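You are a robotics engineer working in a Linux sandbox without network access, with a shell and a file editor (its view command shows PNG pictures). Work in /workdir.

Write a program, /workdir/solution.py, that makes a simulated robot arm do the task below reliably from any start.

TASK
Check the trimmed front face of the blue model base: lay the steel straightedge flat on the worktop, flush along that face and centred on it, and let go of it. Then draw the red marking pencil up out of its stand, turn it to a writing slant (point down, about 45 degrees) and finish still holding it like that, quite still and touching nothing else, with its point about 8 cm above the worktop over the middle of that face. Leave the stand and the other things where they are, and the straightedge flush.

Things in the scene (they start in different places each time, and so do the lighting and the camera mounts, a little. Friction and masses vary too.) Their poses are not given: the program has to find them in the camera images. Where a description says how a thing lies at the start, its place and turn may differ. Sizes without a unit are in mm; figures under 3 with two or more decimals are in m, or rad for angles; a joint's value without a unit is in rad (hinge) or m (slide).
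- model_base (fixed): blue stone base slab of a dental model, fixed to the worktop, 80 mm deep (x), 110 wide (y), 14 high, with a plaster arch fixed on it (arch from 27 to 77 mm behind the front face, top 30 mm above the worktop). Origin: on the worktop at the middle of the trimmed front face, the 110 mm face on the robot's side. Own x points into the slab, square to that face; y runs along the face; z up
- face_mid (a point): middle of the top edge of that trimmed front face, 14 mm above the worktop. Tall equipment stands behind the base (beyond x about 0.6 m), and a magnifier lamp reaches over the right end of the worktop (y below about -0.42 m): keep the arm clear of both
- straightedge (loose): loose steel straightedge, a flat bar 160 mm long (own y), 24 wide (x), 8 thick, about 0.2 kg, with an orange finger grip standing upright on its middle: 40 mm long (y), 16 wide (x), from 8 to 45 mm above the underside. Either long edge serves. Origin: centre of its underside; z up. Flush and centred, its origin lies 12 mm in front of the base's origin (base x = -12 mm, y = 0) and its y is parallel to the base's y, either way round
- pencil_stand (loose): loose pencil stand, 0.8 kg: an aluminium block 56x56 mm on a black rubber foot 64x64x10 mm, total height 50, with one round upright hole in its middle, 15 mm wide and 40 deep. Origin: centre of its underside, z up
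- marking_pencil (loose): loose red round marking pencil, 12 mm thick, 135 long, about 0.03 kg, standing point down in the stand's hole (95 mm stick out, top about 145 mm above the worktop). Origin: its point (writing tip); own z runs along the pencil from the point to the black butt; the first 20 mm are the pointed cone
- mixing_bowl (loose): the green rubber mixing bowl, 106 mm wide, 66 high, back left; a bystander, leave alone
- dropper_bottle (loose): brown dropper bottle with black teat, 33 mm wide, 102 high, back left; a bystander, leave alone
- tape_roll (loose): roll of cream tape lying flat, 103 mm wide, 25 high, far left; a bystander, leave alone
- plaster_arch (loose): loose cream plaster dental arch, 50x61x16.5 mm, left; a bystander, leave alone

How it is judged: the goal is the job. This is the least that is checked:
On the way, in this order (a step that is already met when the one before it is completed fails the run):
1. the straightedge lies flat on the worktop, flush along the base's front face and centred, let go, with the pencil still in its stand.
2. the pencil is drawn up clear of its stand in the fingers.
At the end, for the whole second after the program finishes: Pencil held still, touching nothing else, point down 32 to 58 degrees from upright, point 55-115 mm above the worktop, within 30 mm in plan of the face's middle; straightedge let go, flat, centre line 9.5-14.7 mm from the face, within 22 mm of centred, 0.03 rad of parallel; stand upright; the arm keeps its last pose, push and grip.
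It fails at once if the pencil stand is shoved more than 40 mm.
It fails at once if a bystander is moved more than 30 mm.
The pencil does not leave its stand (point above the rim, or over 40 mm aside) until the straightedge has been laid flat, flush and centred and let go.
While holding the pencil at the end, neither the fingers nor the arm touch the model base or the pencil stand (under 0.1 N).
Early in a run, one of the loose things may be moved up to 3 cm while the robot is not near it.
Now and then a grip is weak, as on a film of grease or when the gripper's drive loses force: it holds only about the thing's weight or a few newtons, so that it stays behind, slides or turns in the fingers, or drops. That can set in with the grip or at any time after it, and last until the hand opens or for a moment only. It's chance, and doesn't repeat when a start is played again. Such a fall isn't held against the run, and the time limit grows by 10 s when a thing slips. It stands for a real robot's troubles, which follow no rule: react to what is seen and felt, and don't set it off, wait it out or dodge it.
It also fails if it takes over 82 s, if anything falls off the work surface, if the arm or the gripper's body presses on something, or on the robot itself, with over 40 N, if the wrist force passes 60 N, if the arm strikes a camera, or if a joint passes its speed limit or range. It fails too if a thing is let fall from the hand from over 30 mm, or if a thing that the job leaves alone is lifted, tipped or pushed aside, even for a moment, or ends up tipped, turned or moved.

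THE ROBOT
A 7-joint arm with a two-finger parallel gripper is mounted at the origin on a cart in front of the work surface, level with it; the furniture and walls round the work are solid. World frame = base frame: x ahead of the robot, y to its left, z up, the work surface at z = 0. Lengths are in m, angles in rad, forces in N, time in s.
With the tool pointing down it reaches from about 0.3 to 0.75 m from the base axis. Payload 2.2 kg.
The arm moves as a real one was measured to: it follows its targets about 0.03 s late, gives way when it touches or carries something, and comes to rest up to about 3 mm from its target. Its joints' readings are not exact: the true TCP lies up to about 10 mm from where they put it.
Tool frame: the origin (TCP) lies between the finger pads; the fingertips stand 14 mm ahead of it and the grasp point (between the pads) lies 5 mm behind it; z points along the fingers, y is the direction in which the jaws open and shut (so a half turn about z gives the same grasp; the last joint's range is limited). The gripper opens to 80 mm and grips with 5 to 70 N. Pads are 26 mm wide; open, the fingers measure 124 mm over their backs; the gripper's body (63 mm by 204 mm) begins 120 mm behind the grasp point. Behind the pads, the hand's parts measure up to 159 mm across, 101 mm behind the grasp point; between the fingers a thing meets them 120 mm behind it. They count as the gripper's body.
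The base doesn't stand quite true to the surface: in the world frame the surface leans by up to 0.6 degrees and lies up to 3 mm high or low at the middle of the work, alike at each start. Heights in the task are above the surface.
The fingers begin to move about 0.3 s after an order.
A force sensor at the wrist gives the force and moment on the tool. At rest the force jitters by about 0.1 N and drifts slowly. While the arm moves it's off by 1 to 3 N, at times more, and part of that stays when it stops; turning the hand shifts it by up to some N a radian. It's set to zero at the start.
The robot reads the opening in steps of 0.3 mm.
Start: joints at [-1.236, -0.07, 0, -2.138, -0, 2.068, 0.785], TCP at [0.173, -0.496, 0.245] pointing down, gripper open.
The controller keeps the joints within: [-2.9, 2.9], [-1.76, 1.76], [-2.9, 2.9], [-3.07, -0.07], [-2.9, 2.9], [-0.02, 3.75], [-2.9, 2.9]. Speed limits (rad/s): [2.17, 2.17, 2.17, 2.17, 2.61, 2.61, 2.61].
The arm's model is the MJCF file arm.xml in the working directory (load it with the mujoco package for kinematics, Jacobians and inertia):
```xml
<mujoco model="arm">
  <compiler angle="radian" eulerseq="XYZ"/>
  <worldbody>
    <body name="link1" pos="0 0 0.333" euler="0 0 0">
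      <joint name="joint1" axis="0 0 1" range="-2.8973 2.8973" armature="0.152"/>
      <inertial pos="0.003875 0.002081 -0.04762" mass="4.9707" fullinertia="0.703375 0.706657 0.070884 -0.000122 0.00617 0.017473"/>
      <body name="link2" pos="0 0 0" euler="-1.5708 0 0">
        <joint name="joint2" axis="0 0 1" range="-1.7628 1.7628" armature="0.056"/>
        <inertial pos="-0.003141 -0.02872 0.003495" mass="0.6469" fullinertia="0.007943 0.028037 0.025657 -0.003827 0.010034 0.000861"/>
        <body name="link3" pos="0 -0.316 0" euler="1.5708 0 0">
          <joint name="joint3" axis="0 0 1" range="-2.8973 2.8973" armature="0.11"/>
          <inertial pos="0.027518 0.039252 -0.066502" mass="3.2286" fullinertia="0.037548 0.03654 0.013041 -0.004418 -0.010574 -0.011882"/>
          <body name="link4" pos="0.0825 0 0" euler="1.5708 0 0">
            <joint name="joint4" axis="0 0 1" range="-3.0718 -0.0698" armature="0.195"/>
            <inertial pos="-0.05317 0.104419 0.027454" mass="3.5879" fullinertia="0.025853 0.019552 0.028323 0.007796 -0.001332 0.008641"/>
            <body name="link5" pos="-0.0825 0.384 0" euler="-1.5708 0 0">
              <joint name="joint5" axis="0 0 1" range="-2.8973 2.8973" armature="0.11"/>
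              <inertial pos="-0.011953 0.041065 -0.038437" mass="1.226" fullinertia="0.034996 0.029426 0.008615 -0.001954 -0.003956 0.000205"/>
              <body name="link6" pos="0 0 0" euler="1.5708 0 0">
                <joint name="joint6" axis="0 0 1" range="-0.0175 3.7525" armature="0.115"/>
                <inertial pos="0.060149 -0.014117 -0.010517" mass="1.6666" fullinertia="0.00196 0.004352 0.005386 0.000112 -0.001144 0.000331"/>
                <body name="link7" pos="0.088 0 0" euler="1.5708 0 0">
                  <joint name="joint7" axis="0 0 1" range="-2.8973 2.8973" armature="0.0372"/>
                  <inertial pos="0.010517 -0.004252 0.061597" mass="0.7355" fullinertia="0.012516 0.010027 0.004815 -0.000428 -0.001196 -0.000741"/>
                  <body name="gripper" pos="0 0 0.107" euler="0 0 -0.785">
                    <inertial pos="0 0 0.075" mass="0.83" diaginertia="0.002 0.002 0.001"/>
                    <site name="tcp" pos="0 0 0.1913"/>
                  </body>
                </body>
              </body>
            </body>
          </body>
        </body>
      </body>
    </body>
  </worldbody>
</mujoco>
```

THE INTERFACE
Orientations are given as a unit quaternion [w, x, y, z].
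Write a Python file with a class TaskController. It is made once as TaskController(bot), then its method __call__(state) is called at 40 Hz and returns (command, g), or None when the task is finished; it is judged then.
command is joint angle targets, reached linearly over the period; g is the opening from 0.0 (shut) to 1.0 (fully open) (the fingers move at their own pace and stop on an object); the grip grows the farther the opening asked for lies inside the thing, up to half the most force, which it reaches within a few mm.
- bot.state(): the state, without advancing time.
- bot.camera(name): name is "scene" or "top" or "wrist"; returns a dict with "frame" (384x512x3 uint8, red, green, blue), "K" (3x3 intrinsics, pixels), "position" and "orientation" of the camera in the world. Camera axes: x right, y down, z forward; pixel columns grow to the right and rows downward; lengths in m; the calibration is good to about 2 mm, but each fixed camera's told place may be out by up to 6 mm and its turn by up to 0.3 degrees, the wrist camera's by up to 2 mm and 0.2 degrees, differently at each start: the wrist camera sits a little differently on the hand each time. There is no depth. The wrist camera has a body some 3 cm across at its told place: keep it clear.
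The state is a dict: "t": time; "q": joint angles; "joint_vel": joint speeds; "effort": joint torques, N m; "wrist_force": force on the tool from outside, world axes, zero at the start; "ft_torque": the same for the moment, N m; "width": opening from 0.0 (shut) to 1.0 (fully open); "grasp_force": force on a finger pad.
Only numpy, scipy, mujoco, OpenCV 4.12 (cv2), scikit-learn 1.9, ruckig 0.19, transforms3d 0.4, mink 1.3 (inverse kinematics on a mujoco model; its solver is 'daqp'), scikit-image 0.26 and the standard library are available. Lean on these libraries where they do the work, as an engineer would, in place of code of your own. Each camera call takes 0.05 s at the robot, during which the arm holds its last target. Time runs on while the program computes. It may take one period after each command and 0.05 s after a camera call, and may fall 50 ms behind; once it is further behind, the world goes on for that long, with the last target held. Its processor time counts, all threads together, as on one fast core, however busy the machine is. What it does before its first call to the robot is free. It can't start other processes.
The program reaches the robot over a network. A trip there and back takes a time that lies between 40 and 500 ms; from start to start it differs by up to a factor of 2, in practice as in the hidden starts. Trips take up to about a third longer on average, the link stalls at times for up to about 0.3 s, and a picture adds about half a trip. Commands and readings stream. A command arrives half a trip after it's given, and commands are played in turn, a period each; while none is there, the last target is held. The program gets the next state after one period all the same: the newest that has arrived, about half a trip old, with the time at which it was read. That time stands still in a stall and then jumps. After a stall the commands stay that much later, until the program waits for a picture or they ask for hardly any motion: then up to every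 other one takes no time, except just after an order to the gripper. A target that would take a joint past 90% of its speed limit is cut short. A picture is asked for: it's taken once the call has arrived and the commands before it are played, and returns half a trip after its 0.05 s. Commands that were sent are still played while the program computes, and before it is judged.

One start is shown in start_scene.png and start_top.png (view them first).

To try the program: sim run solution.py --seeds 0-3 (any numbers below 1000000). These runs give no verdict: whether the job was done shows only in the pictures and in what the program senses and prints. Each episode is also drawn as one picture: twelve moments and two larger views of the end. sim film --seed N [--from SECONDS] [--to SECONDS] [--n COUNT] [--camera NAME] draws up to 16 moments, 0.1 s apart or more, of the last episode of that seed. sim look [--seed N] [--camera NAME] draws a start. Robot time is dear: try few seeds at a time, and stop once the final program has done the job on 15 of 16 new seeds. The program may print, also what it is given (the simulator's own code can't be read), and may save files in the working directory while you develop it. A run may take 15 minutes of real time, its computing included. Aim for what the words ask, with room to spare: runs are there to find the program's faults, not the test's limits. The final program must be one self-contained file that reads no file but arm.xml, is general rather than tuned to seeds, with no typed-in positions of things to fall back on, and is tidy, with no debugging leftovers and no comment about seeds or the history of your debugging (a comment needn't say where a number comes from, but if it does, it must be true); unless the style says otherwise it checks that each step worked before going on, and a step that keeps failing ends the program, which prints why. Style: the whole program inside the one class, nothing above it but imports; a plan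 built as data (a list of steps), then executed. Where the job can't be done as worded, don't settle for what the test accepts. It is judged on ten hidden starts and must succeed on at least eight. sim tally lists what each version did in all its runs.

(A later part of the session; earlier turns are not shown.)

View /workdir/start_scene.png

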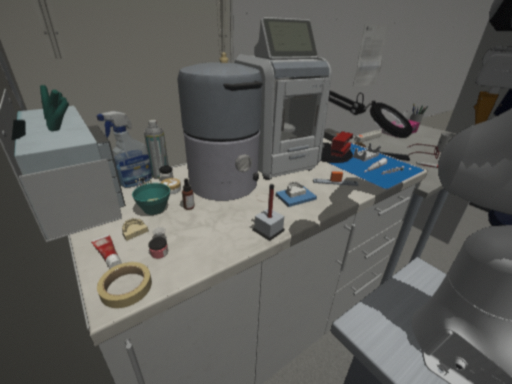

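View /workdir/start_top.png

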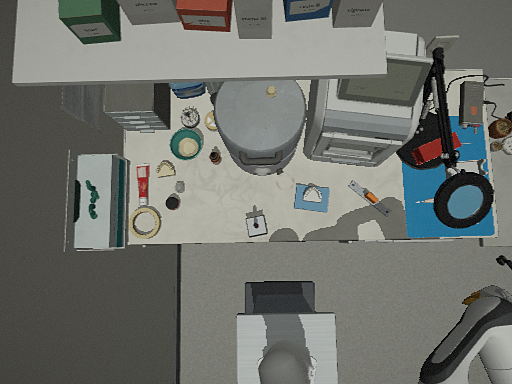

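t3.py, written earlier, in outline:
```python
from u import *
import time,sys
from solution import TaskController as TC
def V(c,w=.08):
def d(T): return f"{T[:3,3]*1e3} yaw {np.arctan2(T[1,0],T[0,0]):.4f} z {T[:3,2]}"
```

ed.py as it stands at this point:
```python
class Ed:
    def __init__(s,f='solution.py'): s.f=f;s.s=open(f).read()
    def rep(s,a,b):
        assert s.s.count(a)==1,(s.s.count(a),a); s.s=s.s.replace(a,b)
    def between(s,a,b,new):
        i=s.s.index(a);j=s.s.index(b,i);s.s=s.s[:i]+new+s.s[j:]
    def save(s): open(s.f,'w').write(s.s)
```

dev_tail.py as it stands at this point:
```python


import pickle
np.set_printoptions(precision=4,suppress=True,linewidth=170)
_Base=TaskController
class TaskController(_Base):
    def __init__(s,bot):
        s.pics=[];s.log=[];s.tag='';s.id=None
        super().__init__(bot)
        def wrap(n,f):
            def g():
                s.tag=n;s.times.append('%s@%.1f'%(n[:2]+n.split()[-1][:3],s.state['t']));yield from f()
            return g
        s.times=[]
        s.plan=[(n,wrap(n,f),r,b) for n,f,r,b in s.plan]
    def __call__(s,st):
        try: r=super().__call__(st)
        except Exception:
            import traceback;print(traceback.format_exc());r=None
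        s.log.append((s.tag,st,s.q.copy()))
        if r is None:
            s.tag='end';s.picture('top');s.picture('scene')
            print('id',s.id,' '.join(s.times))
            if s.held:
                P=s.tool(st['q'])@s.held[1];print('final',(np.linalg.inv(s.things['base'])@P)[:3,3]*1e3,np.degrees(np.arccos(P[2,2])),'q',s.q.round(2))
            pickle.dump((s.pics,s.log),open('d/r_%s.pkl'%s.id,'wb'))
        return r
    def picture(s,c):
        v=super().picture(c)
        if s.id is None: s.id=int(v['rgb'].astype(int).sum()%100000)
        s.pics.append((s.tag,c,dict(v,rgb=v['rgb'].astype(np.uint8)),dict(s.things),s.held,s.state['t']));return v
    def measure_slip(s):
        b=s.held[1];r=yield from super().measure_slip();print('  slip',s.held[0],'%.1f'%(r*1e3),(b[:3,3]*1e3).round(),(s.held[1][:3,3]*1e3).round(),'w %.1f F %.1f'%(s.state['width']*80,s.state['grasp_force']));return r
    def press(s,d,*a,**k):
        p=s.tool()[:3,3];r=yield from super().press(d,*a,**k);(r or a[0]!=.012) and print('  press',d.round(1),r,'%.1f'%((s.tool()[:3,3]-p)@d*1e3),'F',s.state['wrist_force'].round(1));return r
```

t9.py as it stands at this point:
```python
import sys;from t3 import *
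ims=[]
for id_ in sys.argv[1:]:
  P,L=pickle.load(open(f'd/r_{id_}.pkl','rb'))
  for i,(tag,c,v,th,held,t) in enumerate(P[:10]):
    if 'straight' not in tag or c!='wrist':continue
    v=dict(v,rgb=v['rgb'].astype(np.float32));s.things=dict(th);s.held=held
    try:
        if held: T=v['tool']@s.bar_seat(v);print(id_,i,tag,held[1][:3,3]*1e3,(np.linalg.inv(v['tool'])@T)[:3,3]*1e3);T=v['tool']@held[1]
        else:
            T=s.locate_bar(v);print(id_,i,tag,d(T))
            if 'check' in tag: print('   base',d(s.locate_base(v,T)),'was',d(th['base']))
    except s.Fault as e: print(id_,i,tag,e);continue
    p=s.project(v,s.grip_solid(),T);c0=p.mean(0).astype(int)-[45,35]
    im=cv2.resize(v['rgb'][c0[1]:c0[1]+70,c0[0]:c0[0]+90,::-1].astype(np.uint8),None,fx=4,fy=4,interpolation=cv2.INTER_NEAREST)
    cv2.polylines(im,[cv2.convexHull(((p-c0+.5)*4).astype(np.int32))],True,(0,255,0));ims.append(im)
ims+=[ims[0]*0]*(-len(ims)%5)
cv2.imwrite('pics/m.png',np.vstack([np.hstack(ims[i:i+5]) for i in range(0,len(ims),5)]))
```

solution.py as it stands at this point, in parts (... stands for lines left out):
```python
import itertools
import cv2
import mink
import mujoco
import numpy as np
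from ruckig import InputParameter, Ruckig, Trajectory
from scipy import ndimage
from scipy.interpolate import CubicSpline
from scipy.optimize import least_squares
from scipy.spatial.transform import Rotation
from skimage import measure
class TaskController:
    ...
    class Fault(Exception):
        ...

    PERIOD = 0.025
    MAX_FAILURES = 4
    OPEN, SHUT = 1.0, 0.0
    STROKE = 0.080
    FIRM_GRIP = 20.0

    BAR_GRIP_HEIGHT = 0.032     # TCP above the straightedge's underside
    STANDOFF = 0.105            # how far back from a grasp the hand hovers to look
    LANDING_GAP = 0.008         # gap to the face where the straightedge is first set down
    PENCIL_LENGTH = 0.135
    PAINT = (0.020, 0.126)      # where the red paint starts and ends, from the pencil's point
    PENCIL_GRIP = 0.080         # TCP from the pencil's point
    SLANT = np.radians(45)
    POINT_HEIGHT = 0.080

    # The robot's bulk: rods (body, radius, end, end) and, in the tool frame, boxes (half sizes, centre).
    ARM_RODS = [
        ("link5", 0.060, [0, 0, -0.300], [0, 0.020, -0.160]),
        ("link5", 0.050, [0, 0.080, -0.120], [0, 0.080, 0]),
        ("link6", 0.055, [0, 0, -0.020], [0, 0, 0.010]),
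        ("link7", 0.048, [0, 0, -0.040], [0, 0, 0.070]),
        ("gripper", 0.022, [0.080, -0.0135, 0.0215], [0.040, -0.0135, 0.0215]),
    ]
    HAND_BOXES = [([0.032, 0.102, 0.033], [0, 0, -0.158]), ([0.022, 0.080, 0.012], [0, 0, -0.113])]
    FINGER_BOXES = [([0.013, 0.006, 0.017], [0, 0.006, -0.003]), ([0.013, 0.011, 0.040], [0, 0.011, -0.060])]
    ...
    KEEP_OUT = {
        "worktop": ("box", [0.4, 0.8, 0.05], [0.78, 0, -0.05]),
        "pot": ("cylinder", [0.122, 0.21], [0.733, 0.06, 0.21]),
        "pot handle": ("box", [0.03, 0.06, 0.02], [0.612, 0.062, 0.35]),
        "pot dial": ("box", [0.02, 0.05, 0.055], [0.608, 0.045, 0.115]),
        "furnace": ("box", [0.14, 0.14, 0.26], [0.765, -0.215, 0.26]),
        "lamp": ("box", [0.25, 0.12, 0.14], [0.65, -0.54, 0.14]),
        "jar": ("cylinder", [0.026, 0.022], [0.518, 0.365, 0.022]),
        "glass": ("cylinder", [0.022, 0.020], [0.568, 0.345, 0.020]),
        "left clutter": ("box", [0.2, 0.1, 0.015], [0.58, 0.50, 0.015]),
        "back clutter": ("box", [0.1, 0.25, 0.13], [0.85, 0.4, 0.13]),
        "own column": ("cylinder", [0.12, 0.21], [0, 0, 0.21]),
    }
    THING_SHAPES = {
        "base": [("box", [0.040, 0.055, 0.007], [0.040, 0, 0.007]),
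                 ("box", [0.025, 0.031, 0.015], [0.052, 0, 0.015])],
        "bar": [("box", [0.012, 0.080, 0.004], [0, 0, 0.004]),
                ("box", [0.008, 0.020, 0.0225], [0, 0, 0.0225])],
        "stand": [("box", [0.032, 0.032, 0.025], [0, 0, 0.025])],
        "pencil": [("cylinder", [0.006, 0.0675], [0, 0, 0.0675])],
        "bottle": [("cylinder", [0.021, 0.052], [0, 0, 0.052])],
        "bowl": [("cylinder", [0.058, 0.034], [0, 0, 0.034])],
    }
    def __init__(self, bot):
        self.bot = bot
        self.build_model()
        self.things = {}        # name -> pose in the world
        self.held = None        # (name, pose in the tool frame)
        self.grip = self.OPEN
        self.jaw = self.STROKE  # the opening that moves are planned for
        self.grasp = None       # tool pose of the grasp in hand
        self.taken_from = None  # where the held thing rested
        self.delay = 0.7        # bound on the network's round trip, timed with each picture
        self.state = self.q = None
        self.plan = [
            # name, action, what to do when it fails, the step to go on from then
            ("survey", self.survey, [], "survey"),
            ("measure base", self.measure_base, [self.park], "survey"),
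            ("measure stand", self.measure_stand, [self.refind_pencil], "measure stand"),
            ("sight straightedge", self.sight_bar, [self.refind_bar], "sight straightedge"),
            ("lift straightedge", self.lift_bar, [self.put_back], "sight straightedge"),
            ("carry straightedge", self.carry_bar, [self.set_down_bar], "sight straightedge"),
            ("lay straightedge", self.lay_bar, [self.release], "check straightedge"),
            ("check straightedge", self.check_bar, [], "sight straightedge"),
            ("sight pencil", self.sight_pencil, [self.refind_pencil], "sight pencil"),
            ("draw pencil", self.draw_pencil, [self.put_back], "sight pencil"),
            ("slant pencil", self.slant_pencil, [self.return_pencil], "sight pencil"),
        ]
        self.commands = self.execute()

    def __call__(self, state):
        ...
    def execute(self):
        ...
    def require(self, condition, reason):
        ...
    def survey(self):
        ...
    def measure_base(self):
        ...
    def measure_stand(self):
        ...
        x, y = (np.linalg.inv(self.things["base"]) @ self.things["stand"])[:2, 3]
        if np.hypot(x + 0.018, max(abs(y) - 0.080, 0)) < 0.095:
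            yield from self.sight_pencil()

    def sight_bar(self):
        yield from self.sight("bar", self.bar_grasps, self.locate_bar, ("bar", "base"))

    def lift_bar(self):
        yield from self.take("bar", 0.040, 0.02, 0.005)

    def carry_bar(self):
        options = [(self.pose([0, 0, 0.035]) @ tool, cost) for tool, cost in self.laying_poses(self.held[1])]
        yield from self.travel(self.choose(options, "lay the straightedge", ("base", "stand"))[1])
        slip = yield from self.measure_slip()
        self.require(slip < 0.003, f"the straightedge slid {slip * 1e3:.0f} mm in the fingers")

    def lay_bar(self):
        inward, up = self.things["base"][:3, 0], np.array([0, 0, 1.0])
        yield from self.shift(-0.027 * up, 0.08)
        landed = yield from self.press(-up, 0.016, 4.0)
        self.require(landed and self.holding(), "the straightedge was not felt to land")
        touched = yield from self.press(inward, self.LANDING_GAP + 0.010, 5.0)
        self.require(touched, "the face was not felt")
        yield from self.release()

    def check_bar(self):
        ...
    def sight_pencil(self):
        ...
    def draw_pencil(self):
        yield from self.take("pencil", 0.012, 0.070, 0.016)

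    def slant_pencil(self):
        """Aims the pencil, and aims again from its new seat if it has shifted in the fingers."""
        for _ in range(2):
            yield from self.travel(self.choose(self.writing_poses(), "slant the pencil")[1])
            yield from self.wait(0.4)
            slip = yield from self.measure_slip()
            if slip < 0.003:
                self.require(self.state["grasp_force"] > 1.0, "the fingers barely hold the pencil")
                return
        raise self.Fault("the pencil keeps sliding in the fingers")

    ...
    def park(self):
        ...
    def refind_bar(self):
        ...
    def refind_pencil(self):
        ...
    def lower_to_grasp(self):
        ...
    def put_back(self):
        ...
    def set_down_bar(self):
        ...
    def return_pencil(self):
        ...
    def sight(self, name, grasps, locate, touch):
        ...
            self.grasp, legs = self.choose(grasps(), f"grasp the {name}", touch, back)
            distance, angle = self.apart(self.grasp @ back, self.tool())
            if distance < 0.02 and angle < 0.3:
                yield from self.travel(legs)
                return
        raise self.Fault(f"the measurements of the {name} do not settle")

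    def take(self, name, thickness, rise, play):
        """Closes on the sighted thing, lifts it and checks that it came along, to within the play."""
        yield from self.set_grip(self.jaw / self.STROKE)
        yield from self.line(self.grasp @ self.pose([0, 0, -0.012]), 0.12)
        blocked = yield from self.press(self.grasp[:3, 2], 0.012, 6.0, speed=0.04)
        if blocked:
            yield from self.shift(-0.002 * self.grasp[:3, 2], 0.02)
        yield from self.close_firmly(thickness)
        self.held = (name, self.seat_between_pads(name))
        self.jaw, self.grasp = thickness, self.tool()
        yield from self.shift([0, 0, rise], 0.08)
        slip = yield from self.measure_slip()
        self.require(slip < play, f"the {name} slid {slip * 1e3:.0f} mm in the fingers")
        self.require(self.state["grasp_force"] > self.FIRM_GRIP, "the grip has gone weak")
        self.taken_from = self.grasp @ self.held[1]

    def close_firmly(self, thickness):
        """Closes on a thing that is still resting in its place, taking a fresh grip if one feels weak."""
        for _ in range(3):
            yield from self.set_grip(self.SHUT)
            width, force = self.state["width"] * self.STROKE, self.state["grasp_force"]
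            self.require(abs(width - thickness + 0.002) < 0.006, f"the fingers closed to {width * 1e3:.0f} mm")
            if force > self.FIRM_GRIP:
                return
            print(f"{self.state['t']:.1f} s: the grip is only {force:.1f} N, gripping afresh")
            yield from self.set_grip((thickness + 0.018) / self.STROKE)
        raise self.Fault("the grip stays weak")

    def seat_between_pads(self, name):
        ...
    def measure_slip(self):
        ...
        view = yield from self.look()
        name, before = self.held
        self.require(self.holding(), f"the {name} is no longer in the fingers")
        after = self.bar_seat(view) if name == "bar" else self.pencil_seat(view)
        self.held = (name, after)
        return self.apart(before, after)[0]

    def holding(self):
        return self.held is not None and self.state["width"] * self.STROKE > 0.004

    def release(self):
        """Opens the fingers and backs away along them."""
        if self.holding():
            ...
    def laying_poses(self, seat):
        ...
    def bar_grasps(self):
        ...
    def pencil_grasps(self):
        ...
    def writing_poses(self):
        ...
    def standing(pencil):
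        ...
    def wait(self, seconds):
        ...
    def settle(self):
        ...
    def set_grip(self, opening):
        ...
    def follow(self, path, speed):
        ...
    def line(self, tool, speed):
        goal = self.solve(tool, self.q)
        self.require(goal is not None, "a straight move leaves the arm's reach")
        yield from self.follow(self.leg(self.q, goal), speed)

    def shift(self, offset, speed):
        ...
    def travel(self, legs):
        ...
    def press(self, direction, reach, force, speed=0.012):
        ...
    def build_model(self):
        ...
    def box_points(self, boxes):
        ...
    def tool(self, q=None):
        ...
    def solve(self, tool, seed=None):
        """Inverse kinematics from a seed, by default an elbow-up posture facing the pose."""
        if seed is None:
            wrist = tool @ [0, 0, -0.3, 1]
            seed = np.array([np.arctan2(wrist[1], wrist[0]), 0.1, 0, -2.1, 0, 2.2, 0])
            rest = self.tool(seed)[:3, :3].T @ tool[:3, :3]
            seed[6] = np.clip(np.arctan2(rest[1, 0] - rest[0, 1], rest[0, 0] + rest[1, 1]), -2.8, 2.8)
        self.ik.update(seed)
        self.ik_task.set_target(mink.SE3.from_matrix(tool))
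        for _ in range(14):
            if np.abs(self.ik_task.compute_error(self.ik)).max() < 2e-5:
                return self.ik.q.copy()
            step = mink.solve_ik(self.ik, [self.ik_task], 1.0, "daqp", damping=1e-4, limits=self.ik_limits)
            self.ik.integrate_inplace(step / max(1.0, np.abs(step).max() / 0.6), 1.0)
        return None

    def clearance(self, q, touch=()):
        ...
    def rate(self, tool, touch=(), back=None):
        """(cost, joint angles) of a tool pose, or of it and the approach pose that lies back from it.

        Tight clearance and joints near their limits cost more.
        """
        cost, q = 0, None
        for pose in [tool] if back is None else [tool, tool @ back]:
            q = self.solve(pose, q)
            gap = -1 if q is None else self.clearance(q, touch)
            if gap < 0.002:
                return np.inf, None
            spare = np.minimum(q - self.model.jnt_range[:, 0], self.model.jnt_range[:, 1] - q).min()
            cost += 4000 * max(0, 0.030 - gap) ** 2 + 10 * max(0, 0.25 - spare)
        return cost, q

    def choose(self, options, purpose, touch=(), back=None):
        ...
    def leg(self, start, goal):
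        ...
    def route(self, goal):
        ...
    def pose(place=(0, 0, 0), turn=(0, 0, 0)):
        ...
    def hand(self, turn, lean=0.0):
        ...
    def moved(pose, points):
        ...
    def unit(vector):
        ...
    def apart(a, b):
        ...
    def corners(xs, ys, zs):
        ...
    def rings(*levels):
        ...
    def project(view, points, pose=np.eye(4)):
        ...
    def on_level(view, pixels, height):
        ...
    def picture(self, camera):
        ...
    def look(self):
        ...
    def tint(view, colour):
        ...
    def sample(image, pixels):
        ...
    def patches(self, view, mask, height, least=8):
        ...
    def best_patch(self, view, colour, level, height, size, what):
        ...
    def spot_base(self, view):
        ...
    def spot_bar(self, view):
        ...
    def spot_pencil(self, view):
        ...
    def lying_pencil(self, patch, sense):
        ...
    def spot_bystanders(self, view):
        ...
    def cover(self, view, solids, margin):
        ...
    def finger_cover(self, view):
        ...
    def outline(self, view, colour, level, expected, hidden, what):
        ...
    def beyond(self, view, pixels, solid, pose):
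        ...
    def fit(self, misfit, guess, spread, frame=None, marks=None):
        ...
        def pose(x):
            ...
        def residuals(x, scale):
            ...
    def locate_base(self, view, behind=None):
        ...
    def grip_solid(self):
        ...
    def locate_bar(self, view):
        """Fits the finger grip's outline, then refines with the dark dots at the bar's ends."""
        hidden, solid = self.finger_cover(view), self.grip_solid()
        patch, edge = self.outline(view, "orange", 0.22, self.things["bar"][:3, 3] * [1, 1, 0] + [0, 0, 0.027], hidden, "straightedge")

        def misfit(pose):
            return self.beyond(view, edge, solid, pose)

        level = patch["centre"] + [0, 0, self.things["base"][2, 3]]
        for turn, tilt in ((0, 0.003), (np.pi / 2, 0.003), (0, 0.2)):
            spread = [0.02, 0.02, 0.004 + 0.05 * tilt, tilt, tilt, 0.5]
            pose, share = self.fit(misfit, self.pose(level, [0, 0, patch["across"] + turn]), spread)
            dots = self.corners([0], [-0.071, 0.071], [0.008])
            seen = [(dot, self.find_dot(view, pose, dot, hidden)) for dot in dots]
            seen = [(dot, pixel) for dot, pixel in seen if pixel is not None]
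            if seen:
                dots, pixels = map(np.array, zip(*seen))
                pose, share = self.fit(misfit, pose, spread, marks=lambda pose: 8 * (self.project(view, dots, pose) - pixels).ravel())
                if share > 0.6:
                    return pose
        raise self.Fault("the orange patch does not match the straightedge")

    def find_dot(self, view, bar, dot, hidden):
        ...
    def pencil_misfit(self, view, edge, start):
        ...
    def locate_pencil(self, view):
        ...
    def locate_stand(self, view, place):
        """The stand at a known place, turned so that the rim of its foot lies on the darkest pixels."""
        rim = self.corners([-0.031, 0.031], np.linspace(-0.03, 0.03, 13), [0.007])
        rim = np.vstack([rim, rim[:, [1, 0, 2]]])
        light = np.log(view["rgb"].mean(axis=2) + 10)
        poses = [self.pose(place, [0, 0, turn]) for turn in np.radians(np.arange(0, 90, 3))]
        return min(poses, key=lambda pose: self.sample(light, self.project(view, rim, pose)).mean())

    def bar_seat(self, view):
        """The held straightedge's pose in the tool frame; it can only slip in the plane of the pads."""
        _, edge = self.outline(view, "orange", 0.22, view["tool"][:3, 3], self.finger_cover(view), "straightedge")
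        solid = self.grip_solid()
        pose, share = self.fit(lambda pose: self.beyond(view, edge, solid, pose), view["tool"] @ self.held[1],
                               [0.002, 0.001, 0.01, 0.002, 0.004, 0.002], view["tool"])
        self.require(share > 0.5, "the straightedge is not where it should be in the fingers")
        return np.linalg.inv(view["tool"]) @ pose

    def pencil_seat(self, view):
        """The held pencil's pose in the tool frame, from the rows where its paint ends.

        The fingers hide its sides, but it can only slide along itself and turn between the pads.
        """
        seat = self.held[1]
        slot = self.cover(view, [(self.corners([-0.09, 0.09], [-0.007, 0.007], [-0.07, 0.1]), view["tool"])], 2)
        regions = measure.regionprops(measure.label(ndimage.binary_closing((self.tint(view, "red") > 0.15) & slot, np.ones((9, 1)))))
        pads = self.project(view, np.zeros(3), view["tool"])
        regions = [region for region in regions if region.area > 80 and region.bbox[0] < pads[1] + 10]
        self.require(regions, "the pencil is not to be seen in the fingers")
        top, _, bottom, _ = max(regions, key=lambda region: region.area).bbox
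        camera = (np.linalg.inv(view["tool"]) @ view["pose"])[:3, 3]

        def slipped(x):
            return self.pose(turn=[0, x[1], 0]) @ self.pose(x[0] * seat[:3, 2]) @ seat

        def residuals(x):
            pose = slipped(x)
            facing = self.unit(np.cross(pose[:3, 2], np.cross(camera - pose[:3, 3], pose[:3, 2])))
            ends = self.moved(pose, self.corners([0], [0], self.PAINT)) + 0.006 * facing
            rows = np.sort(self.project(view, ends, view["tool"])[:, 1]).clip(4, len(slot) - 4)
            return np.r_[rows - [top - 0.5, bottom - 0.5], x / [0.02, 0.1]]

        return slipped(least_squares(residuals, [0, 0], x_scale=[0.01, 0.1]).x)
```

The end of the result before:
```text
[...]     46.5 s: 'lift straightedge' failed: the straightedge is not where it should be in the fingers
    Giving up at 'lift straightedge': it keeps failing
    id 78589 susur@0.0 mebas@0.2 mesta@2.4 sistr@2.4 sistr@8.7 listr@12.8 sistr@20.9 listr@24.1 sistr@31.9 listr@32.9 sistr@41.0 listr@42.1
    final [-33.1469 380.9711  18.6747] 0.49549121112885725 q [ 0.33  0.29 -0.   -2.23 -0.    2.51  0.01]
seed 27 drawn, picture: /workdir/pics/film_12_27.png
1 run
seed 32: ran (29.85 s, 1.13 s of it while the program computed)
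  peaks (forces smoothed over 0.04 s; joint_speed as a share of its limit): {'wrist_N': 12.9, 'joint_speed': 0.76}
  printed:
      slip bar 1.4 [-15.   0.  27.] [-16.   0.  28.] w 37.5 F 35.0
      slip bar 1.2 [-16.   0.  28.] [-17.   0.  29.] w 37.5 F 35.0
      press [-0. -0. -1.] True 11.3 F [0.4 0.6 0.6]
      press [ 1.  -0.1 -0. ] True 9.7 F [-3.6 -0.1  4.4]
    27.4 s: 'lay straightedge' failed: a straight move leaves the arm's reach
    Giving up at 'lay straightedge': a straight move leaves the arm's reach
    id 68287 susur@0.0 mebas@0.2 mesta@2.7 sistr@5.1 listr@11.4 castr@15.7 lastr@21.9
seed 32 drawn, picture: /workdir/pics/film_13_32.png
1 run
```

```bash
cd /workdir; python -c "
from t3 import *
np.set_printoptions(precision=2)
P,L=pickle.load(open('d/r_68287.pkl','rb'))
q=L[-1][2];s.q=q;print(q,s.tool());T=s.tool()@s.pose([0,0,-.105]);print(s.solve(T,q),s.solve(T))
P,L=pickle.load(open('d/r_78589.pkl','rb'))
for t,st,q in L:
  if 17.8<st['t']<19.2: print('%.2f'%st['t'],st['wrist_force'],s.tool(st['q'])[2,3].round(4),s.tool(q)[2,3].round(4))
cv2.imwrite('pics/m.png',np.hstack([p[2]['rgb'][...,::-1] for p in P[2:5]]))
tag,c,v,th,held,t=P[2];v=dict(v,rgb=v['rgb'].astype(np.float32));s.things=th
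print(d(th['bar']))
try:s.locate_bar(v)
except Exception as e:print(e)
"
```

View /workdir/pics/m.png

```text
[-0.59  0.31  0.85 -2.81  0.82  3.67  0.26] [[ 0.87 -0.14  0.47  0.46]
 [-0.12 -0.99 -0.07  0.01]
 [ 0.48 -0.   -0.88  0.03]
 [ 0.    0.    0.    1.  ]]
[-0.58 -0.49  1.02 -2.95  1.32  3.01  0.11] [-0.   -0.36 -0.16 -2.98 -1.13  3.1   1.87]
17.82 [-0.58  0.39 -2.03] 0.0453 0.04
17.84 [-0.85  0.59 -2.2 ] 0.0447 0.0393
17.87 [-1.1  -0.02 -2.2 ] 0.0438 0.0385
17.92 [-0.77  0.78 -1.84] 0.0418 0.0378
17.94 [-0.85  0.6  -2.22] 0.0409 0.0371
17.97 [-0.6   0.34 -3.02] 0.04 0.0363
17.98 [-0.34 -0.03 -2.86] 0.0395 0.0356
18.01 [ 0.2  -0.17 -2.62] 0.0387 0.0348
18.03 [ 0.01 -0.31 -2.69] 0.038 0.0341
18.06 [ 0.53 -0.44 -2.84] 0.0373 0.0334
18.07 [ 0.41 -0.76 -2.67] 0.0371 0.0326
18.07 [ 0.41 -0.76 -2.67] 0.0371 0.0319
18.07 [ 0.41 -0.76 -2.67] 0.0371 0.0311
18.07 [ 0.41 -0.76 -2.67] 0.0371 0.0304
18.07 [ 0.41 -0.76 -2.67] 0.0371 0.0297
18.07 [ 0.41 -0.76 -2.67] 0.0371 0.0297
18.23 [-0.2   0.09 -2.91] 0.0331 0.0297
18.27 [-0.25 -0.12 -2.66] 0.0329 0.0297
18.28 [-0.19 -0.14 -2.54] 0.0328 0.0297
18.31 [-0.12 -0.05 -1.94] 0.0328 0.0297
18.32 [-0.03 -0.07 -2.12] 0.0329 0.0297
18.35 [-0.22 -0.19 -2.15] 0.0328 0.0297
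18.37 [-0.06 -0.1  -1.88] 0.0328 0.0297
18.41 [-0.06 -0.57 -1.44] 0.0324 0.0297
18.43 [-0.05 -0.41 -1.65] 0.0321 0.0297
18.45 [-0.2  -0.1  -1.32] 0.0315 0.0297
18.48 [-0.17  0.05 -1.38] 0.0304 0.0297
18.51 [ 0.24  0.11 -2.14] 0.0294 0.0297
18.52 [-2.56  0.61 15.2 ] 0.029 0.0297
18.55 [ 1.44  0.1  -0.66] 0.029 0.0297
18.59 [-0.48 -0.12 -1.08] 0.0291 0.0297
18.62 [-0.32  0.11 -0.98] 0.0291 0.0297
18.63 [-0.17  0.07 -1.06] 0.0291 0.0297
18.66 [-0.42  0.13 -0.94] 0.0291 0.0297
18.68 [-0.36  0.32 -0.83] 0.0291 0.0297
18.70 [-0.35  0.16 -1.08] 0.0291 0.0297
18.73 [-0.5   0.13 -1.01] 0.0291 0.0297
18.75 [-0.32  0.26 -0.8 ] 0.0291 0.0297
18.79 [-0.2   0.18 -0.9 ] 0.0291 0.0297
18.81 [-0.41  0.16 -1.12] 0.0291 0.0297
18.83 [-0.28  0.15 -1.  ] 0.0291 0.0297
18.87 [-0.3   0.31 -0.96] 0.0291 0.0297
18.89 [-0.4   0.26 -0.96] 0.0291 0.0297
18.91 [-0.37  0.11 -0.99] 0.0291 0.0297
18.94 [-0.36  0.19 -1.04] 0.0291 0.0297
18.97 [-0.58  0.07  0.31] 0.0291 0.0297
18.99 [-0.36  0.02  0.35] 0.0291 0.0297
19.02 [-0.3   0.14  0.18] 0.0291 0.0297
19.02 [-0.28  0.17  0.36] 0.0291 0.0297
19.06 [-0.35  0.11  0.34] 0.0291 0.0297
19.08 [-0.27  0.08  0.44] 0.0291 0.0297
19.11 [-0.22  0.13  0.47] 0.0291 0.0297
19.13 [-0.15 -0.02  0.38] 0.0291 0.0297
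19.16 [-0.17  0.15  0.39] 0.0291 0.0297
19.19 [-0.26  0.17  0.56] 0.0291 0.0297
[500.72 205.13  -1.04] yaw 1.1429 z [0. 0. 1.]
     share 0.26     share 0.12     share 0.36the orange patch does not match the straightedge
```

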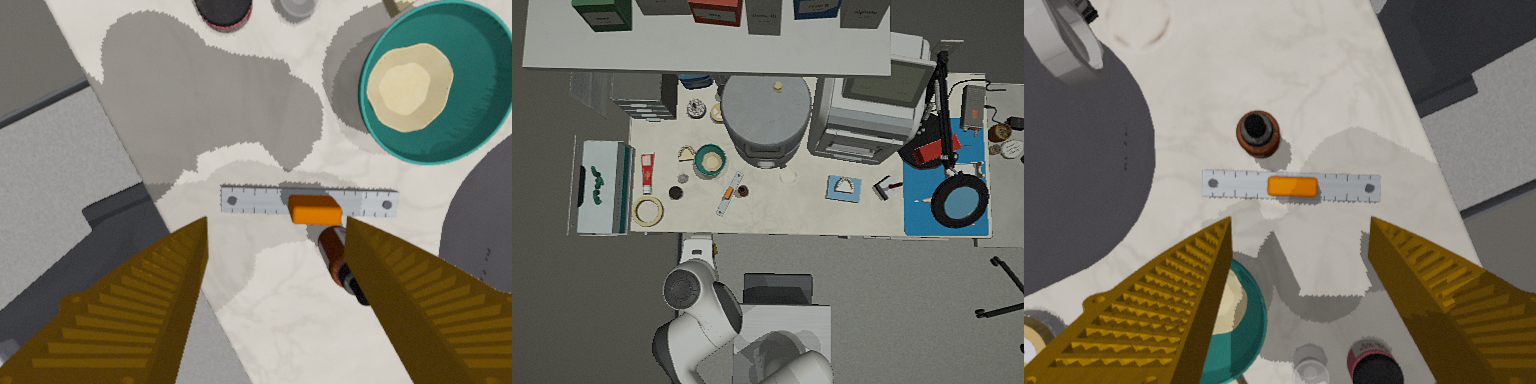

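```bash
cd /workdir; python - <<'E'
from ed import Ed
e=Ed()
e.between('    def lift_bar','    def lay_bar','''    def lift_bar(self):
        yield from self.take("bar", 0.040)
        self.bar_marks = self.held_bar_marks((yield from self.look()))
        yield from self.shift([0, 0, 0.02], 0.08)
        yield from self.check_bar_seat()
        self.require(self.state["grasp_force"] > self.FIRM_GRIP, "the grip has gone weak")

    def carry_bar(self):
        options = [(self.pose([0, 0, 0.035]) @ tool, cost) for tool, cost in self.laying_poses(self.held[1])]
        yield from self.travel(self.choose(options, "lay the straightedge", ("base", "stand"))[1])
        yield from self.check_bar_seat()

''')
e.rep('''        yield from self.take("pencil", 0.012, 0.070, 0.016)
''','''        yield from self.take("pencil", 0.012)
        yield from self.shift([0, 0, 0.070], 0.08)
        slip = yield from self.measure_pencil_slip()
        self.require(slip < 0.016, f"the pencil slid {slip * 1e3:.0f} mm in the fingers")
        self.require(self.state["grasp_force"] > self.FIRM_GRIP, "the grip has gone weak")
        self.taken_from = self.grasp @ self.held[1]
''')
e.rep('''            slip = yield from self.measure_slip()
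            if''','''            slip = yield from self.measure_pencil_slip()
            if''')
e.rep('''def take(self, name, thickness, rise, play):
        """Closes on the sighted thing, lifts it and checks that it came along, to within the play."""''','''def take(self, name, thickness):
        """Moves in on the sighted thing and grips it."""''')
e.between('        yield from self.shift([0, 0, rise]','\n    def close_firmly','')
e.between('    def measure_slip','    def holding','''    def check_bar_seat(self):
        """Compares the straightedge in the fingers with how it looked when it was gripped."""
        view = yield from self.look()
        self.require(self.holding(), "the straightedge is no longer in the fingers")
        shift = np.nanmax(np.abs(self.held_bar_marks(view) - self.bar_marks))
        self.require(shift < 3, f"the straightedge has shifted in the fingers by {shift:.0f} pixels")

    def measure_pencil_slip(self):
        """Updates the pencil's seat in the fingers and returns how far its point has moved there."""
        view = yield from self.look()
        self.require(self.holding(), "the pencil is no longer in the fingers")
        before, after = self.held[1], self.pencil_seat(view)
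        self.held = ("pencil", after)
        return self.apart(before, after)[0]

''')
e.between('    def bar_seat','    def pencil_seat','''    def held_bar_marks(self, view):
        """Rows of the held finger grip's two edges, and the pixels of the dots (NaN where hidden)."""
        hidden = self.finger_cover(view)
        _, edge = self.outline(view, "orange", 0.22, view["tool"][:3, 3], hidden, "straightedge")
        dots = [self.find_dot(view, view["tool"] @ self.held[1], dot, hidden) for dot in np.array(self.BAR_DOTS)]
        return np.concatenate([np.percentile(edge[:, 1], [20, 80]), *([np.nan] * 2 if dot is None else dot for dot in dots)])

''')
e.rep('''            dots = self.corners([0], [-0.071, 0.071], [0.008])
''','')
e.rep('for dot in dots]\n            seen','for dot in np.array(self.BAR_DOTS)]\n            seen')
e.rep('    PENCIL_LENGTH = 0.135\n','    BAR_DOTS = [[0, -0.071, 0.008], [0, 0.071, 0.008]]\n    PENCIL_LENGTH = 0.135\n')
e.rep('BAR_GRIP_HEIGHT = 0.032','BAR_GRIP_HEIGHT = 0.033')
e.rep('''        self.taken_from = None  # where the held thing rested
''','''        self.bar_marks = None   # how the straightedge looked when it was gripped
        self.taken_from = None  # where the held pencil rested
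''')
e.rep('''        hidden, solid = self.finger_cover(view), self.grip_solid()
''','''        hidden, solid = self.finger_cover(view), self.grip_solid()
        if "bottle" in self.things:
            hidden |= self.cover(view, [(self.rings((0.021, 0), (0.021, 0.07)), self.things["bottle"])], 2)
''')
e.rep('''        goal = self.solve(tool, self.q)
        self.require(goal is not None, "a straight move leaves the arm's reach")
        yield from self.follow(self.leg(self.q, goal), speed)
''','''        """A short, straight move to a tool pose."""
        start, path = self.tool(), [self.q]
        turn = Rotation.from_matrix(start[:3, :3].T @ tool[:3, :3]).as_rotvec()
        way = tool[:3, 3] - start[:3, 3]
        for share in np.linspace(0, 1, int(np.linalg.norm(way) / 0.015) + 3)[1:]:
            path.append(self.solve(self.pose(share * way) @ start @ self.pose(turn=share * turn), path[-1]))
            self.require(path[-1] is not None, "a straight move leaves the arm's reach")
        yield from self.follow(path, speed)
''')
e.rep('for _ in range(14):','for _ in range(20):')
e.rep('.max() < 2e-5','.max() < 5e-5')
e.rep('+ 10 * max(0, 0.25 - spare)','+ 150 * max(0, 0.25 - spare) ** 2')
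e.save()
e=Ed('dev_tail.py')
e.s=e.s.replace('measure_slip','measure_pencil_slip')
e.s+='''    def held_bar_marks(s,v):
        m=super().held_bar_marks(v);print('  marks',m.round(1),'F %.1f'%s.state['grasp_force']);return m
'''
e.save()
E
cat > t10.py <<'E'
from t3 import *
for id_ in (67933,56418,78589,68287,8389,15487):
  P,L=pickle.load(open(f'd/r_{id_}.pkl','rb'))
  for i,(tag,c,v,th,held,t) in enumerate(P):
    v=dict(v,rgb=v['rgb'].astype(np.float32));s.things=dict(th);s.held=held
    try:
      if held and held[0]=='bar' and c=='wrist': print(id_,i,tag,s.held_bar_marks(v).round(1))
      elif id_==78589 and c=='wrist' and 'sight' in tag: print(d(s.locate_bar(v)))
    except s.Fault as e: print(id_,i,e)
E
python t10.py
cat > mock.py <<'E'
import sys,pickle,os,time,io,contextlib,numpy as np
from solution import TaskController as TC
LIM=np.array([2.17]*4+[2.61]*3)
class M(TC):
    def __init__(s,true,rough,inject=None): super().__init__(None);s.true,s.rough,s.inject=true,rough,inject;s.w=1.;s.delay=.25
    def picture(s,c): s.extra+=.25;return {'tool':s.tool()}
    def spot_base(s,v): return s.rough['base']
    def spot_bar(s,v): return s.rough['bar'] if s.state['t']<1 else s.true['bar']
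    def spot_pencil(s,v): return {k:(s.rough if s.state['t']<1 else s.true)[k] for k in('stand','pencil')}
    def spot_bystanders(s,v): return {k:s.rough[k] for k in('bottle','bowl') if k in s.rough}
    def locate_base(s,v,behind=None): return s.true['base']
    def locate_bar(s,v): return s.true['bar']
    def locate_pencil(s,v): s.things['stand']=s.true['stand'];return s.true['pencil']
    def held_bar_marks(s,v): return np.zeros(2)
    def pencil_seat(s,v):
        if s.inject=='slide' and s.taken_from is not None:
            s.n=getattr(s,'n',0)+1
            if s.n<3: return s.held[1]@s.pose([0,0,-.004])
        return s.held[1]
    def set_grip(s,o):
        if o>0 and s.held: s.true[s.held[0]]=s.tool()@s.held[1]
        s.w=o or (.47 if s.tool()[2,3]<.06 and s.tool()[2,3]>.025 else .12);yield from s.wait(.8)
    def press(s,d,reach,f,speed=.012):
        hit={.016:.008,round(s.LANDING_GAP+.01,4):s.LANDING_GAP}.get(round(reach,4))
        yield from s.wait(.5);yield from s.line(s.pose(d*(hit or reach))@s.tool(),speed)
        if hit: yield from s.wait(1)
        return bool(hit)
def run(a):
    k,seed,inject=a;r=np.random.default_rng(seed);rough=dict(S[k]);c=TC.pose
    for _ in range(200):
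        true=dict(rough)
        if seed: true['bar']=c(np.r_[r.uniform(-.021,.021,2),0])@rough['bar']@c(turn=[0,0,r.normal(0,.1)])
        m=M(true,rough,inject);m.things={n:T for n,T in true.items() if n!='bar'}
        P=m.moved(true['bar'],m.load_points['bar']);ok=True
        for n,T,(kind,h,ce) in [(n,np.eye(4),x) for n,x in m.KEEP_OUT.items() if n!='worktop']+[(n,T,x) for n,T in m.things.items() for x in m.THING_SHAPES[n]]:
            x,y,z=np.abs((P-T[:3,3])@T[:3,:3]-ce).T
            ok&=np.linalg.norm(np.maximum(np.array([x,y,z] if kind=='box' else [np.hypot(x,y),z])-np.c_[h],0),axis=0).min()>.004
        if ok or not seed: break
    m.things={};m.extra=0;q=np.array([-1.236,-.07,0,-2.138,0,2.068,.785]);t=0;vm=0;cm=(1,0);out=io.StringIO();cpu=0;am=0;v0=0;sp=9
    with contextlib.redirect_stdout(out):
        while True:
            t0=time.process_time();o=m(dict(t=t,q=q,joint_vel=q*0,width=m.w,grasp_force=35.,wrist_force=np.zeros(3)));cpu+=max(0,time.process_time()-t0-.025)
            if o is None:break
            v=(o[0]-q)/.025;vm=max(vm,np.abs(v/LIM).max());am=max(am,np.abs(v-v0).max()/.025);v0=v;q=o[0].copy();t+=.025
            sp=min(sp,np.minimum(q-m.model.jnt_range[:,0],m.model.jnt_range[:,1]-q).min())
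            if round(t*40)%6==0 and m.things:
                cm=min(cm,(m.clearance(q,('bar','base','pencil','stand')),t))
    txt=out.getvalue();ok='done' in txt
    return ok,t+m.extra+cpu,f"{k}/{seed} {'ok' if ok else 'FAIL'} t{t+m.extra+cpu:.0f} cpu{cpu:.1f} v{vm:.2f} a{am:.0f} c{cm[0]*1e3:.0f}@{cm[1]:.0f} lim{sp:.2f} "+' | '.join(l for l in txt.splitlines() if 'flush' not in l and 'done' not in l),cm[0],vm,am
S=pickle.load(open('d/scenes.pkl','rb'))
if __name__=='__main__':
    from multiprocessing import Pool
    R=Pool(4).map(run,[(k,s and s*100+k,sys.argv[2] if len(sys.argv)>2 else None) for k in range(40) for s in range(int(sys.argv[1]))])
    for r in R:
        if not r[0] or r[3]<.01 or r[4]>.8 or r[5]>14 or (len(sys.argv)<3 and (r[1]>46 or 'fail' in r[2])): print(r[2][:330])
    print(sum(r[0] for r in R),len(R),'time mean/max',np.mean([r[1] for r in R]),max(r[1] for r in R))
E
python - <<'E'
s=open('t4.py').read();s=s[:s.index("    out=' '")]+"    tiles.append(dict(s.things))\npickle.dump(tiles,open('d/scenes.pkl','wb'))"
exec(s)
E
OMP_NUM_THREADS=1 OPENBLAS_NUM_THREADS=1 python mock.py 4
```

```text
67933 3 lift straightedge [214.2 275.6 153.  223.  392.2 222.8]
67933 5 lift straightedge [213.8 275.5 153.4 223.  392.3 222.6]
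67933 7 lift straightedge [213.8 275.8 152.8 223.1 392.9 222.8]
67933 9 lift straightedge [213.6 275.5 153.  223.  392.5 222.3]
56418 4 lift straightedge [219.4 271.1 155.9 230.2 392.4 230. ]
56418 6 lift straightedge [219.4 271.3 156.  230.2 392.4 229.8]
56418 8 lift straightedge [219.4 271.4 156.  230.2 392.5 229.8]
56418 10 lift straightedge [219.4 271.7 155.9 230.1 392.6 230. ]
56418 11 carry straightedge [219.5 270.7 155.8 230.3 392.5 230.1]
56418 13 lift straightedge [219.3 270.5 155.5 230.1 392.3 229.9]
     share 1.00     share 1.00[519.4069 178.1718  -1.8799] yaw 1.1115 z [0.0035 0.0031 1.    ]
     share 1.00     share 1.00[516.4128 181.8126  -2.3505] yaw 1.1094 z [ 0.0054 -0.0002  1.    ]
78589 5 lift straightedge [228.4 268.1 157.8 240.5 393.7 240.2]
     share 1.00     share 1.00[516.2576 179.811   -1.314 ] yaw 1.1098 z [0.0045 0.004  1.    ]
78589 7 lift straightedge [221.1 325.  393.8 231.3 157.1 231.7]
     share 1.00     share 1.00[516.7382 179.0239  -1.4207] yaw 1.1108 z [0.0053 0.0047 1.    ]
78589 9 lift straightedge [221.5 323.4 394.  231.7 157.  232.3]
     share 1.00     share 1.00[516.9239 178.0865  -1.8155] yaw 1.1104 z [0.0063 0.0053 1.    ]
78589 11 lift straightedge [221.7 323.6 394.3 231.6 156.9 232.7]
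68287 5 lift straightedge [232.2 264.6   nan   nan 155.1 251.2]
68287 6 carry straightedge [232.3 264.4   nan   nan 154.7 251.2]
8389 4 lift straightedge [220.  270.6 386.6 230.1 154.5 230.7]
8389 5 carry straightedge [220.2 270.6 385.7 230.4 154.4 230.6]
8389 8 lift straightedge [219.9 270.7 386.5 230.5 154.5 230.6]
8389 9 carry straightedge [220.3 270.6 386.5 230.5 154.6 230.6]
8389 12 lift straightedge [219.9 270.7 386.7 230.7 154.5 230.6]
8389 13 carry straightedge [220.3 270.6 386.7 230.4 154.5 230.5]
8389 16 lift straightedge [219.9 270.  386.5 230.4 154.6 230.4]
8389 17 carry straightedge [220.2 270.5 386.6 230.5 154.5 230.4]
15487 3 lift straightedge [227.3 266.3 389.9 239.3 157.8 239.4]
15487 4 carry straightedge [227.3 266.3 389.7 240.  157.8 239.1]
15487 6 lift straightedge [220.2 270.6 389.9 230.5 157.8 230.9]
15487 7 carry straightedge [220.2 270.4 389.9 230.6 157.8 231.1]
5/205 FAIL t23 cpu0.2 v0.70 a10 c11@11 lim0.21 19.8 s: 'lay straightedge' failed: a straight move leaves the arm's reach | Giving up at 'lay straightedge': a straight move leaves the arm's reach
10/110 FAIL t9 cpu0.5 v0.69 a6 c46@5 lim0.41 5.8 s: 'sight straightedge' failed: there is no room to grasp the bar | 7.1 s: 'sight straightedge' failed: there is no room to grasp the bar | 7.1 s: 'sight straightedge' failed: there is no room to grasp the bar | 7.1 s: 'sight straightedge' failed: there is no room to grasp the bar
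12/112 ok t40 cpu1.0 v0.69 a6 c7@12 lim0.33 
17/0 ok t37 cpu1.1 v0.69 a6 c2@4 lim0.34 
17/117 ok t41 cpu1.0 v0.69 a7 c3@3 lim0.06 
17/217 ok t39 cpu1.1 v0.69 a6 c3@3 lim0.33 
17/317 ok t47 cpu1.5 v0.69 a18 c3@3 lim0.06 
22/122 FAIL t7 cpu0.4 v0.69 a7 c21@3 lim0.46 3.7 s: 'sight straightedge' failed: there is no room to grasp the bar | 5.0 s: 'sight straightedge' failed: there is no room to grasp the bar | 5.0 s: 'sight straightedge' failed: there is no room to grasp the bar | 5.0 s: 'sight straightedge' failed: there is no room to grasp the bar
27/127 ok t44 cpu1.1 v0.69 a5 c9@10 lim0.38 
27/327 ok t44 cpu1.1 v0.69 a5 c9@6 lim0.38 
34/134 FAIL t7 cpu0.3 v0.65 a5 c17@3 lim0.30 3.5 s: 'sight straightedge' failed: there is no room to grasp the bar | 4.8 s: 'sight straightedge' failed: there is no room to grasp the bar | 4.8 s: 'sight straightedge' failed: there is no room to grasp the bar | 4.8 s: 'sight straightedge' failed: there is no room to grasp the bar
34/234 ok t36 cpu0.8 v0.65 a5 c1@11 lim0.30 
36/236 ok t34 cpu0.4 v0.69 a5 c9@7 lim0.39 
36/336 FAIL t6 cpu0.3 v0.54 a5 c40@2 lim0.39 3.2 s: 'sight straightedge' failed: there is no room to grasp the bar | 4.3 s: 'sight straightedge' failed: there is no room to grasp the bar | 4.3 s: 'sight straightedge' failed: there is no room to grasp the bar | 4.3 s: 'sight straightedge' failed: there is no room to grasp the bar
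38/138 ok t52 cpu1.3 v0.89 a25 c6@32 lim0.08 
155 160 time mean/max 36.51918284773667 52.26857547699833
```

```bash
cd /workdir; cat > t11.py <<'E'
import mock,sys,numpy as np
np.set_printoptions(precision=2,suppress=True,linewidth=170)
oc=mock.M.choose
def ch(s,o,p,*a):
    T,legs=oc(s,o,p,*a)
    print('t%.1f'%s.state['t'],p,T[:3,3],[ '%.0f'%(1e3*min(s.clearance(q) for q in l)) for l in legs],'jump %.2f'%max([np.abs(np.diff(l,axis=0)).max() for l in legs]+[0]),legs[-1][-1] if legs else '',file=sys.stderr);return T,legs
mock.M.choose=ch
for a in ((5,205),(17,0),(17,317),(38,138),(34,234)): print(mock.run((*a,None))[2],flush=True)
E
python t11.py 2>&1
```

```text
t0.1 look at the base [ 0.49 -0.02  0.13] ['50'] jump 0.07 [-0.1  -0.19  0.05 -2.79 -0.19  3.    1.06]
t2.1 grasp the bar [ 0.48 -0.32  0.03] ['38'] jump 0.05 [-0.56  0.03 -0.01 -2.43 -0.08  2.7   0.98]
t3.5 grasp the bar [ 0.5  -0.33  0.03] ['38'] jump 0.35 [-1.02  0.01  0.5  -2.64  0.47  3.15  0.31]
t4.9 grasp the bar [ 0.5  -0.33  0.03] [] jump 0.00 
t10.3 lay the straightedge [ 0.51 -0.02  0.07] ['11', '11'] jump 0.09 [ 0.01  0.12  0.12 -2.75  0.59  3.39  0.44]
5/205 FAIL t23 cpu0.3 v0.70 a10 c11@11 lim0.21 19.8 s: 'lay straightedge' failed: a straight move leaves the arm's reach | Giving up at 'lay straightedge': a straight move leaves the arm's reach
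t0.1 look at the base [ 0.48 -0.07  0.14] ['50'] jump 0.06 [-0.15 -0.16 -0.   -2.62  0.03  2.66  0.68]
t2.0 grasp the bar [ 0.53 -0.29  0.03] ['3'] jump 0.11 [-0.68  0.15  0.08 -2.22  0.31  2.51 -0.35]
t3.3 grasp the bar [ 0.53 -0.29  0.03] [] jump 0.00 
t8.8 lay the straightedge [ 0.47 -0.07  0.07] ['7', '7'] jump 0.14 [-0.15  0.01  0.   -2.7   0.09  2.95  0.64]
t20.0 grasp the pencil [0.57 0.18 0.09] ['50', '50', '30', '50', '50'] jump 0.12 [ 0.47  0.24 -0.02 -1.89 -0.27  2.07 -0.47]
t23.8 grasp the pencil [0.57 0.18 0.09] [] jump 0.00 
t29.6 slant the pencil [ 0.46 -0.03  0.14] ['30', '50', '31'] jump 0.19 [ 0.41 -0.05 -0.09 -2.57 -1.1   2.18  1.33]
17/0 ok t38 cpu2.2 v0.69 a6 c2@4 lim0.34 
t0.1 look at the base [ 0.48 -0.07  0.14] ['50'] jump 0.06 [-0.15 -0.16 -0.   -2.62  0.03  2.66  0.68]
t2.0 grasp the bar [ 0.53 -0.29  0.03] ['3'] jump 0.11 [-0.68  0.15  0.08 -2.22  0.31  2.51 -0.35]
t3.3 grasp the bar [ 0.55 -0.31  0.03] ['3', '37', '37', '20', '9'] jump 0.29 [ 0.01  0.39 -0.57 -1.88  0.26  2.2   2.81]
t9.4 grasp the bar [ 0.55 -0.31  0.03] [] jump 0.00 
t14.8 lay the straightedge [ 0.47 -0.07  0.07] ['9', '16', '16', '48', '22'] jump 0.19 [-0.15  0.09 -0.   -2.46 -0.    2.55  0.71]
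t29.2 grasp the pencil [0.57 0.18 0.09] ['40', '40', '26', '50', '50'] jump 0.10 [ 0.47  0.24 -0.02 -1.89 -0.27  2.07 -0.47]
t33.1 grasp the pencil [0.57 0.18 0.09] [] jump 0.00 
t38.9 slant the pencil [ 0.46 -0.03  0.14] ['30', '50', '31'] jump 0.19 [ 0.41 -0.05 -0.09 -2.57 -1.1   2.18  1.33]
17/317 ok t48 cpu2.7 v0.69 a18 c3@3 lim0.06 
t0.1 look at the base [ 0.48 -0.13  0.14] ['49'] jump 0.05 [-0.27 -0.02 -0.   -2.38 -0.    2.35  0.43]
t1.9 grasp the bar [ 0.58 -0.27  0.03] ['49'] jump 0.70 [-1.73  0.35  1.12 -2.69 -0.11  3.47  0.34]
t4.9 grasp the bar [ 0.58 -0.26  0.03] ['50', '12', '12', '39', '39'] jump 0.77 [-0.45  0.16  0.02 -2.25  0.06  2.65 -2.53]
t13.6 grasp the bar [ 0.58 -0.26  0.03] [] jump 0.00 
t19.1 lay the straightedge [ 0.45 -0.13  0.07] ['10', '10', '11'] jump 0.31 [-0.24  0.2  -0.01 -2.26 -0.1   2.23  0.52]
t32.1 grasp the pencil [0.59 0.21 0.09] ['6', '6', '24', '31', '31'] jump 0.09 [ 0.35  0.27 -0.   -1.83 -0.    2.1  -0.7 ]
t36.2 grasp the pencil [0.59 0.21 0.09] [] jump 0.00 
t42.1 slant the pencil [ 0.41 -0.16  0.14] ['30', '40', '50', '31'] jump 0.12 [-0.65 -0.23 -0.   -2.78  1.35  2.43  0.09]
38/138 ok t54 cpu2.5 v0.89 a25 c6@32 lim0.08 
t0.1 look at the base [ 0.46 -0.01  0.14] ['50'] jump 0.07 [-0.03 -0.24 -0.   -2.7   0.05  2.66  0.62]
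t2.1 grasp the bar [ 0.52 -0.28  0.03] ['17'] jump 0.11 [-0.5   0.26 -0.   -2.01 -0.    2.26 -0.31]
t3.5 grasp the bar [ 0.54 -0.3   0.03] ['3'] jump 0.05 [-0.5   0.32 -0.   -1.91 -0.    2.23 -0.36]
t4.3 grasp the bar [ 0.54 -0.3   0.03] [] jump 0.00 
t9.8 lay the straightedge [ 0.45 -0.01  0.07] ['3', '3'] jump 0.08 [-0.02  0.03 -0.   -2.55 -0.    2.58  0.67]
t21.2 grasp the pencil [0.47 0.27 0.09] ['22'] jump 0.04 [ 0.51  0.04 -0.   -2.14 -0.    2.18  0.51]
t22.6 grasp the pencil [0.47 0.27 0.09] [] jump 0.00 
t28.4 slant the pencil [ 0.44 -0.05  0.14] ['30', '31', '30'] jump 0.08 [-0.49 -0.17  0.02 -2.71  1.2   2.3   0.05]
34/234 ok t37 cpu1.8 v0.65 a5 c1@11 lim0.30
```

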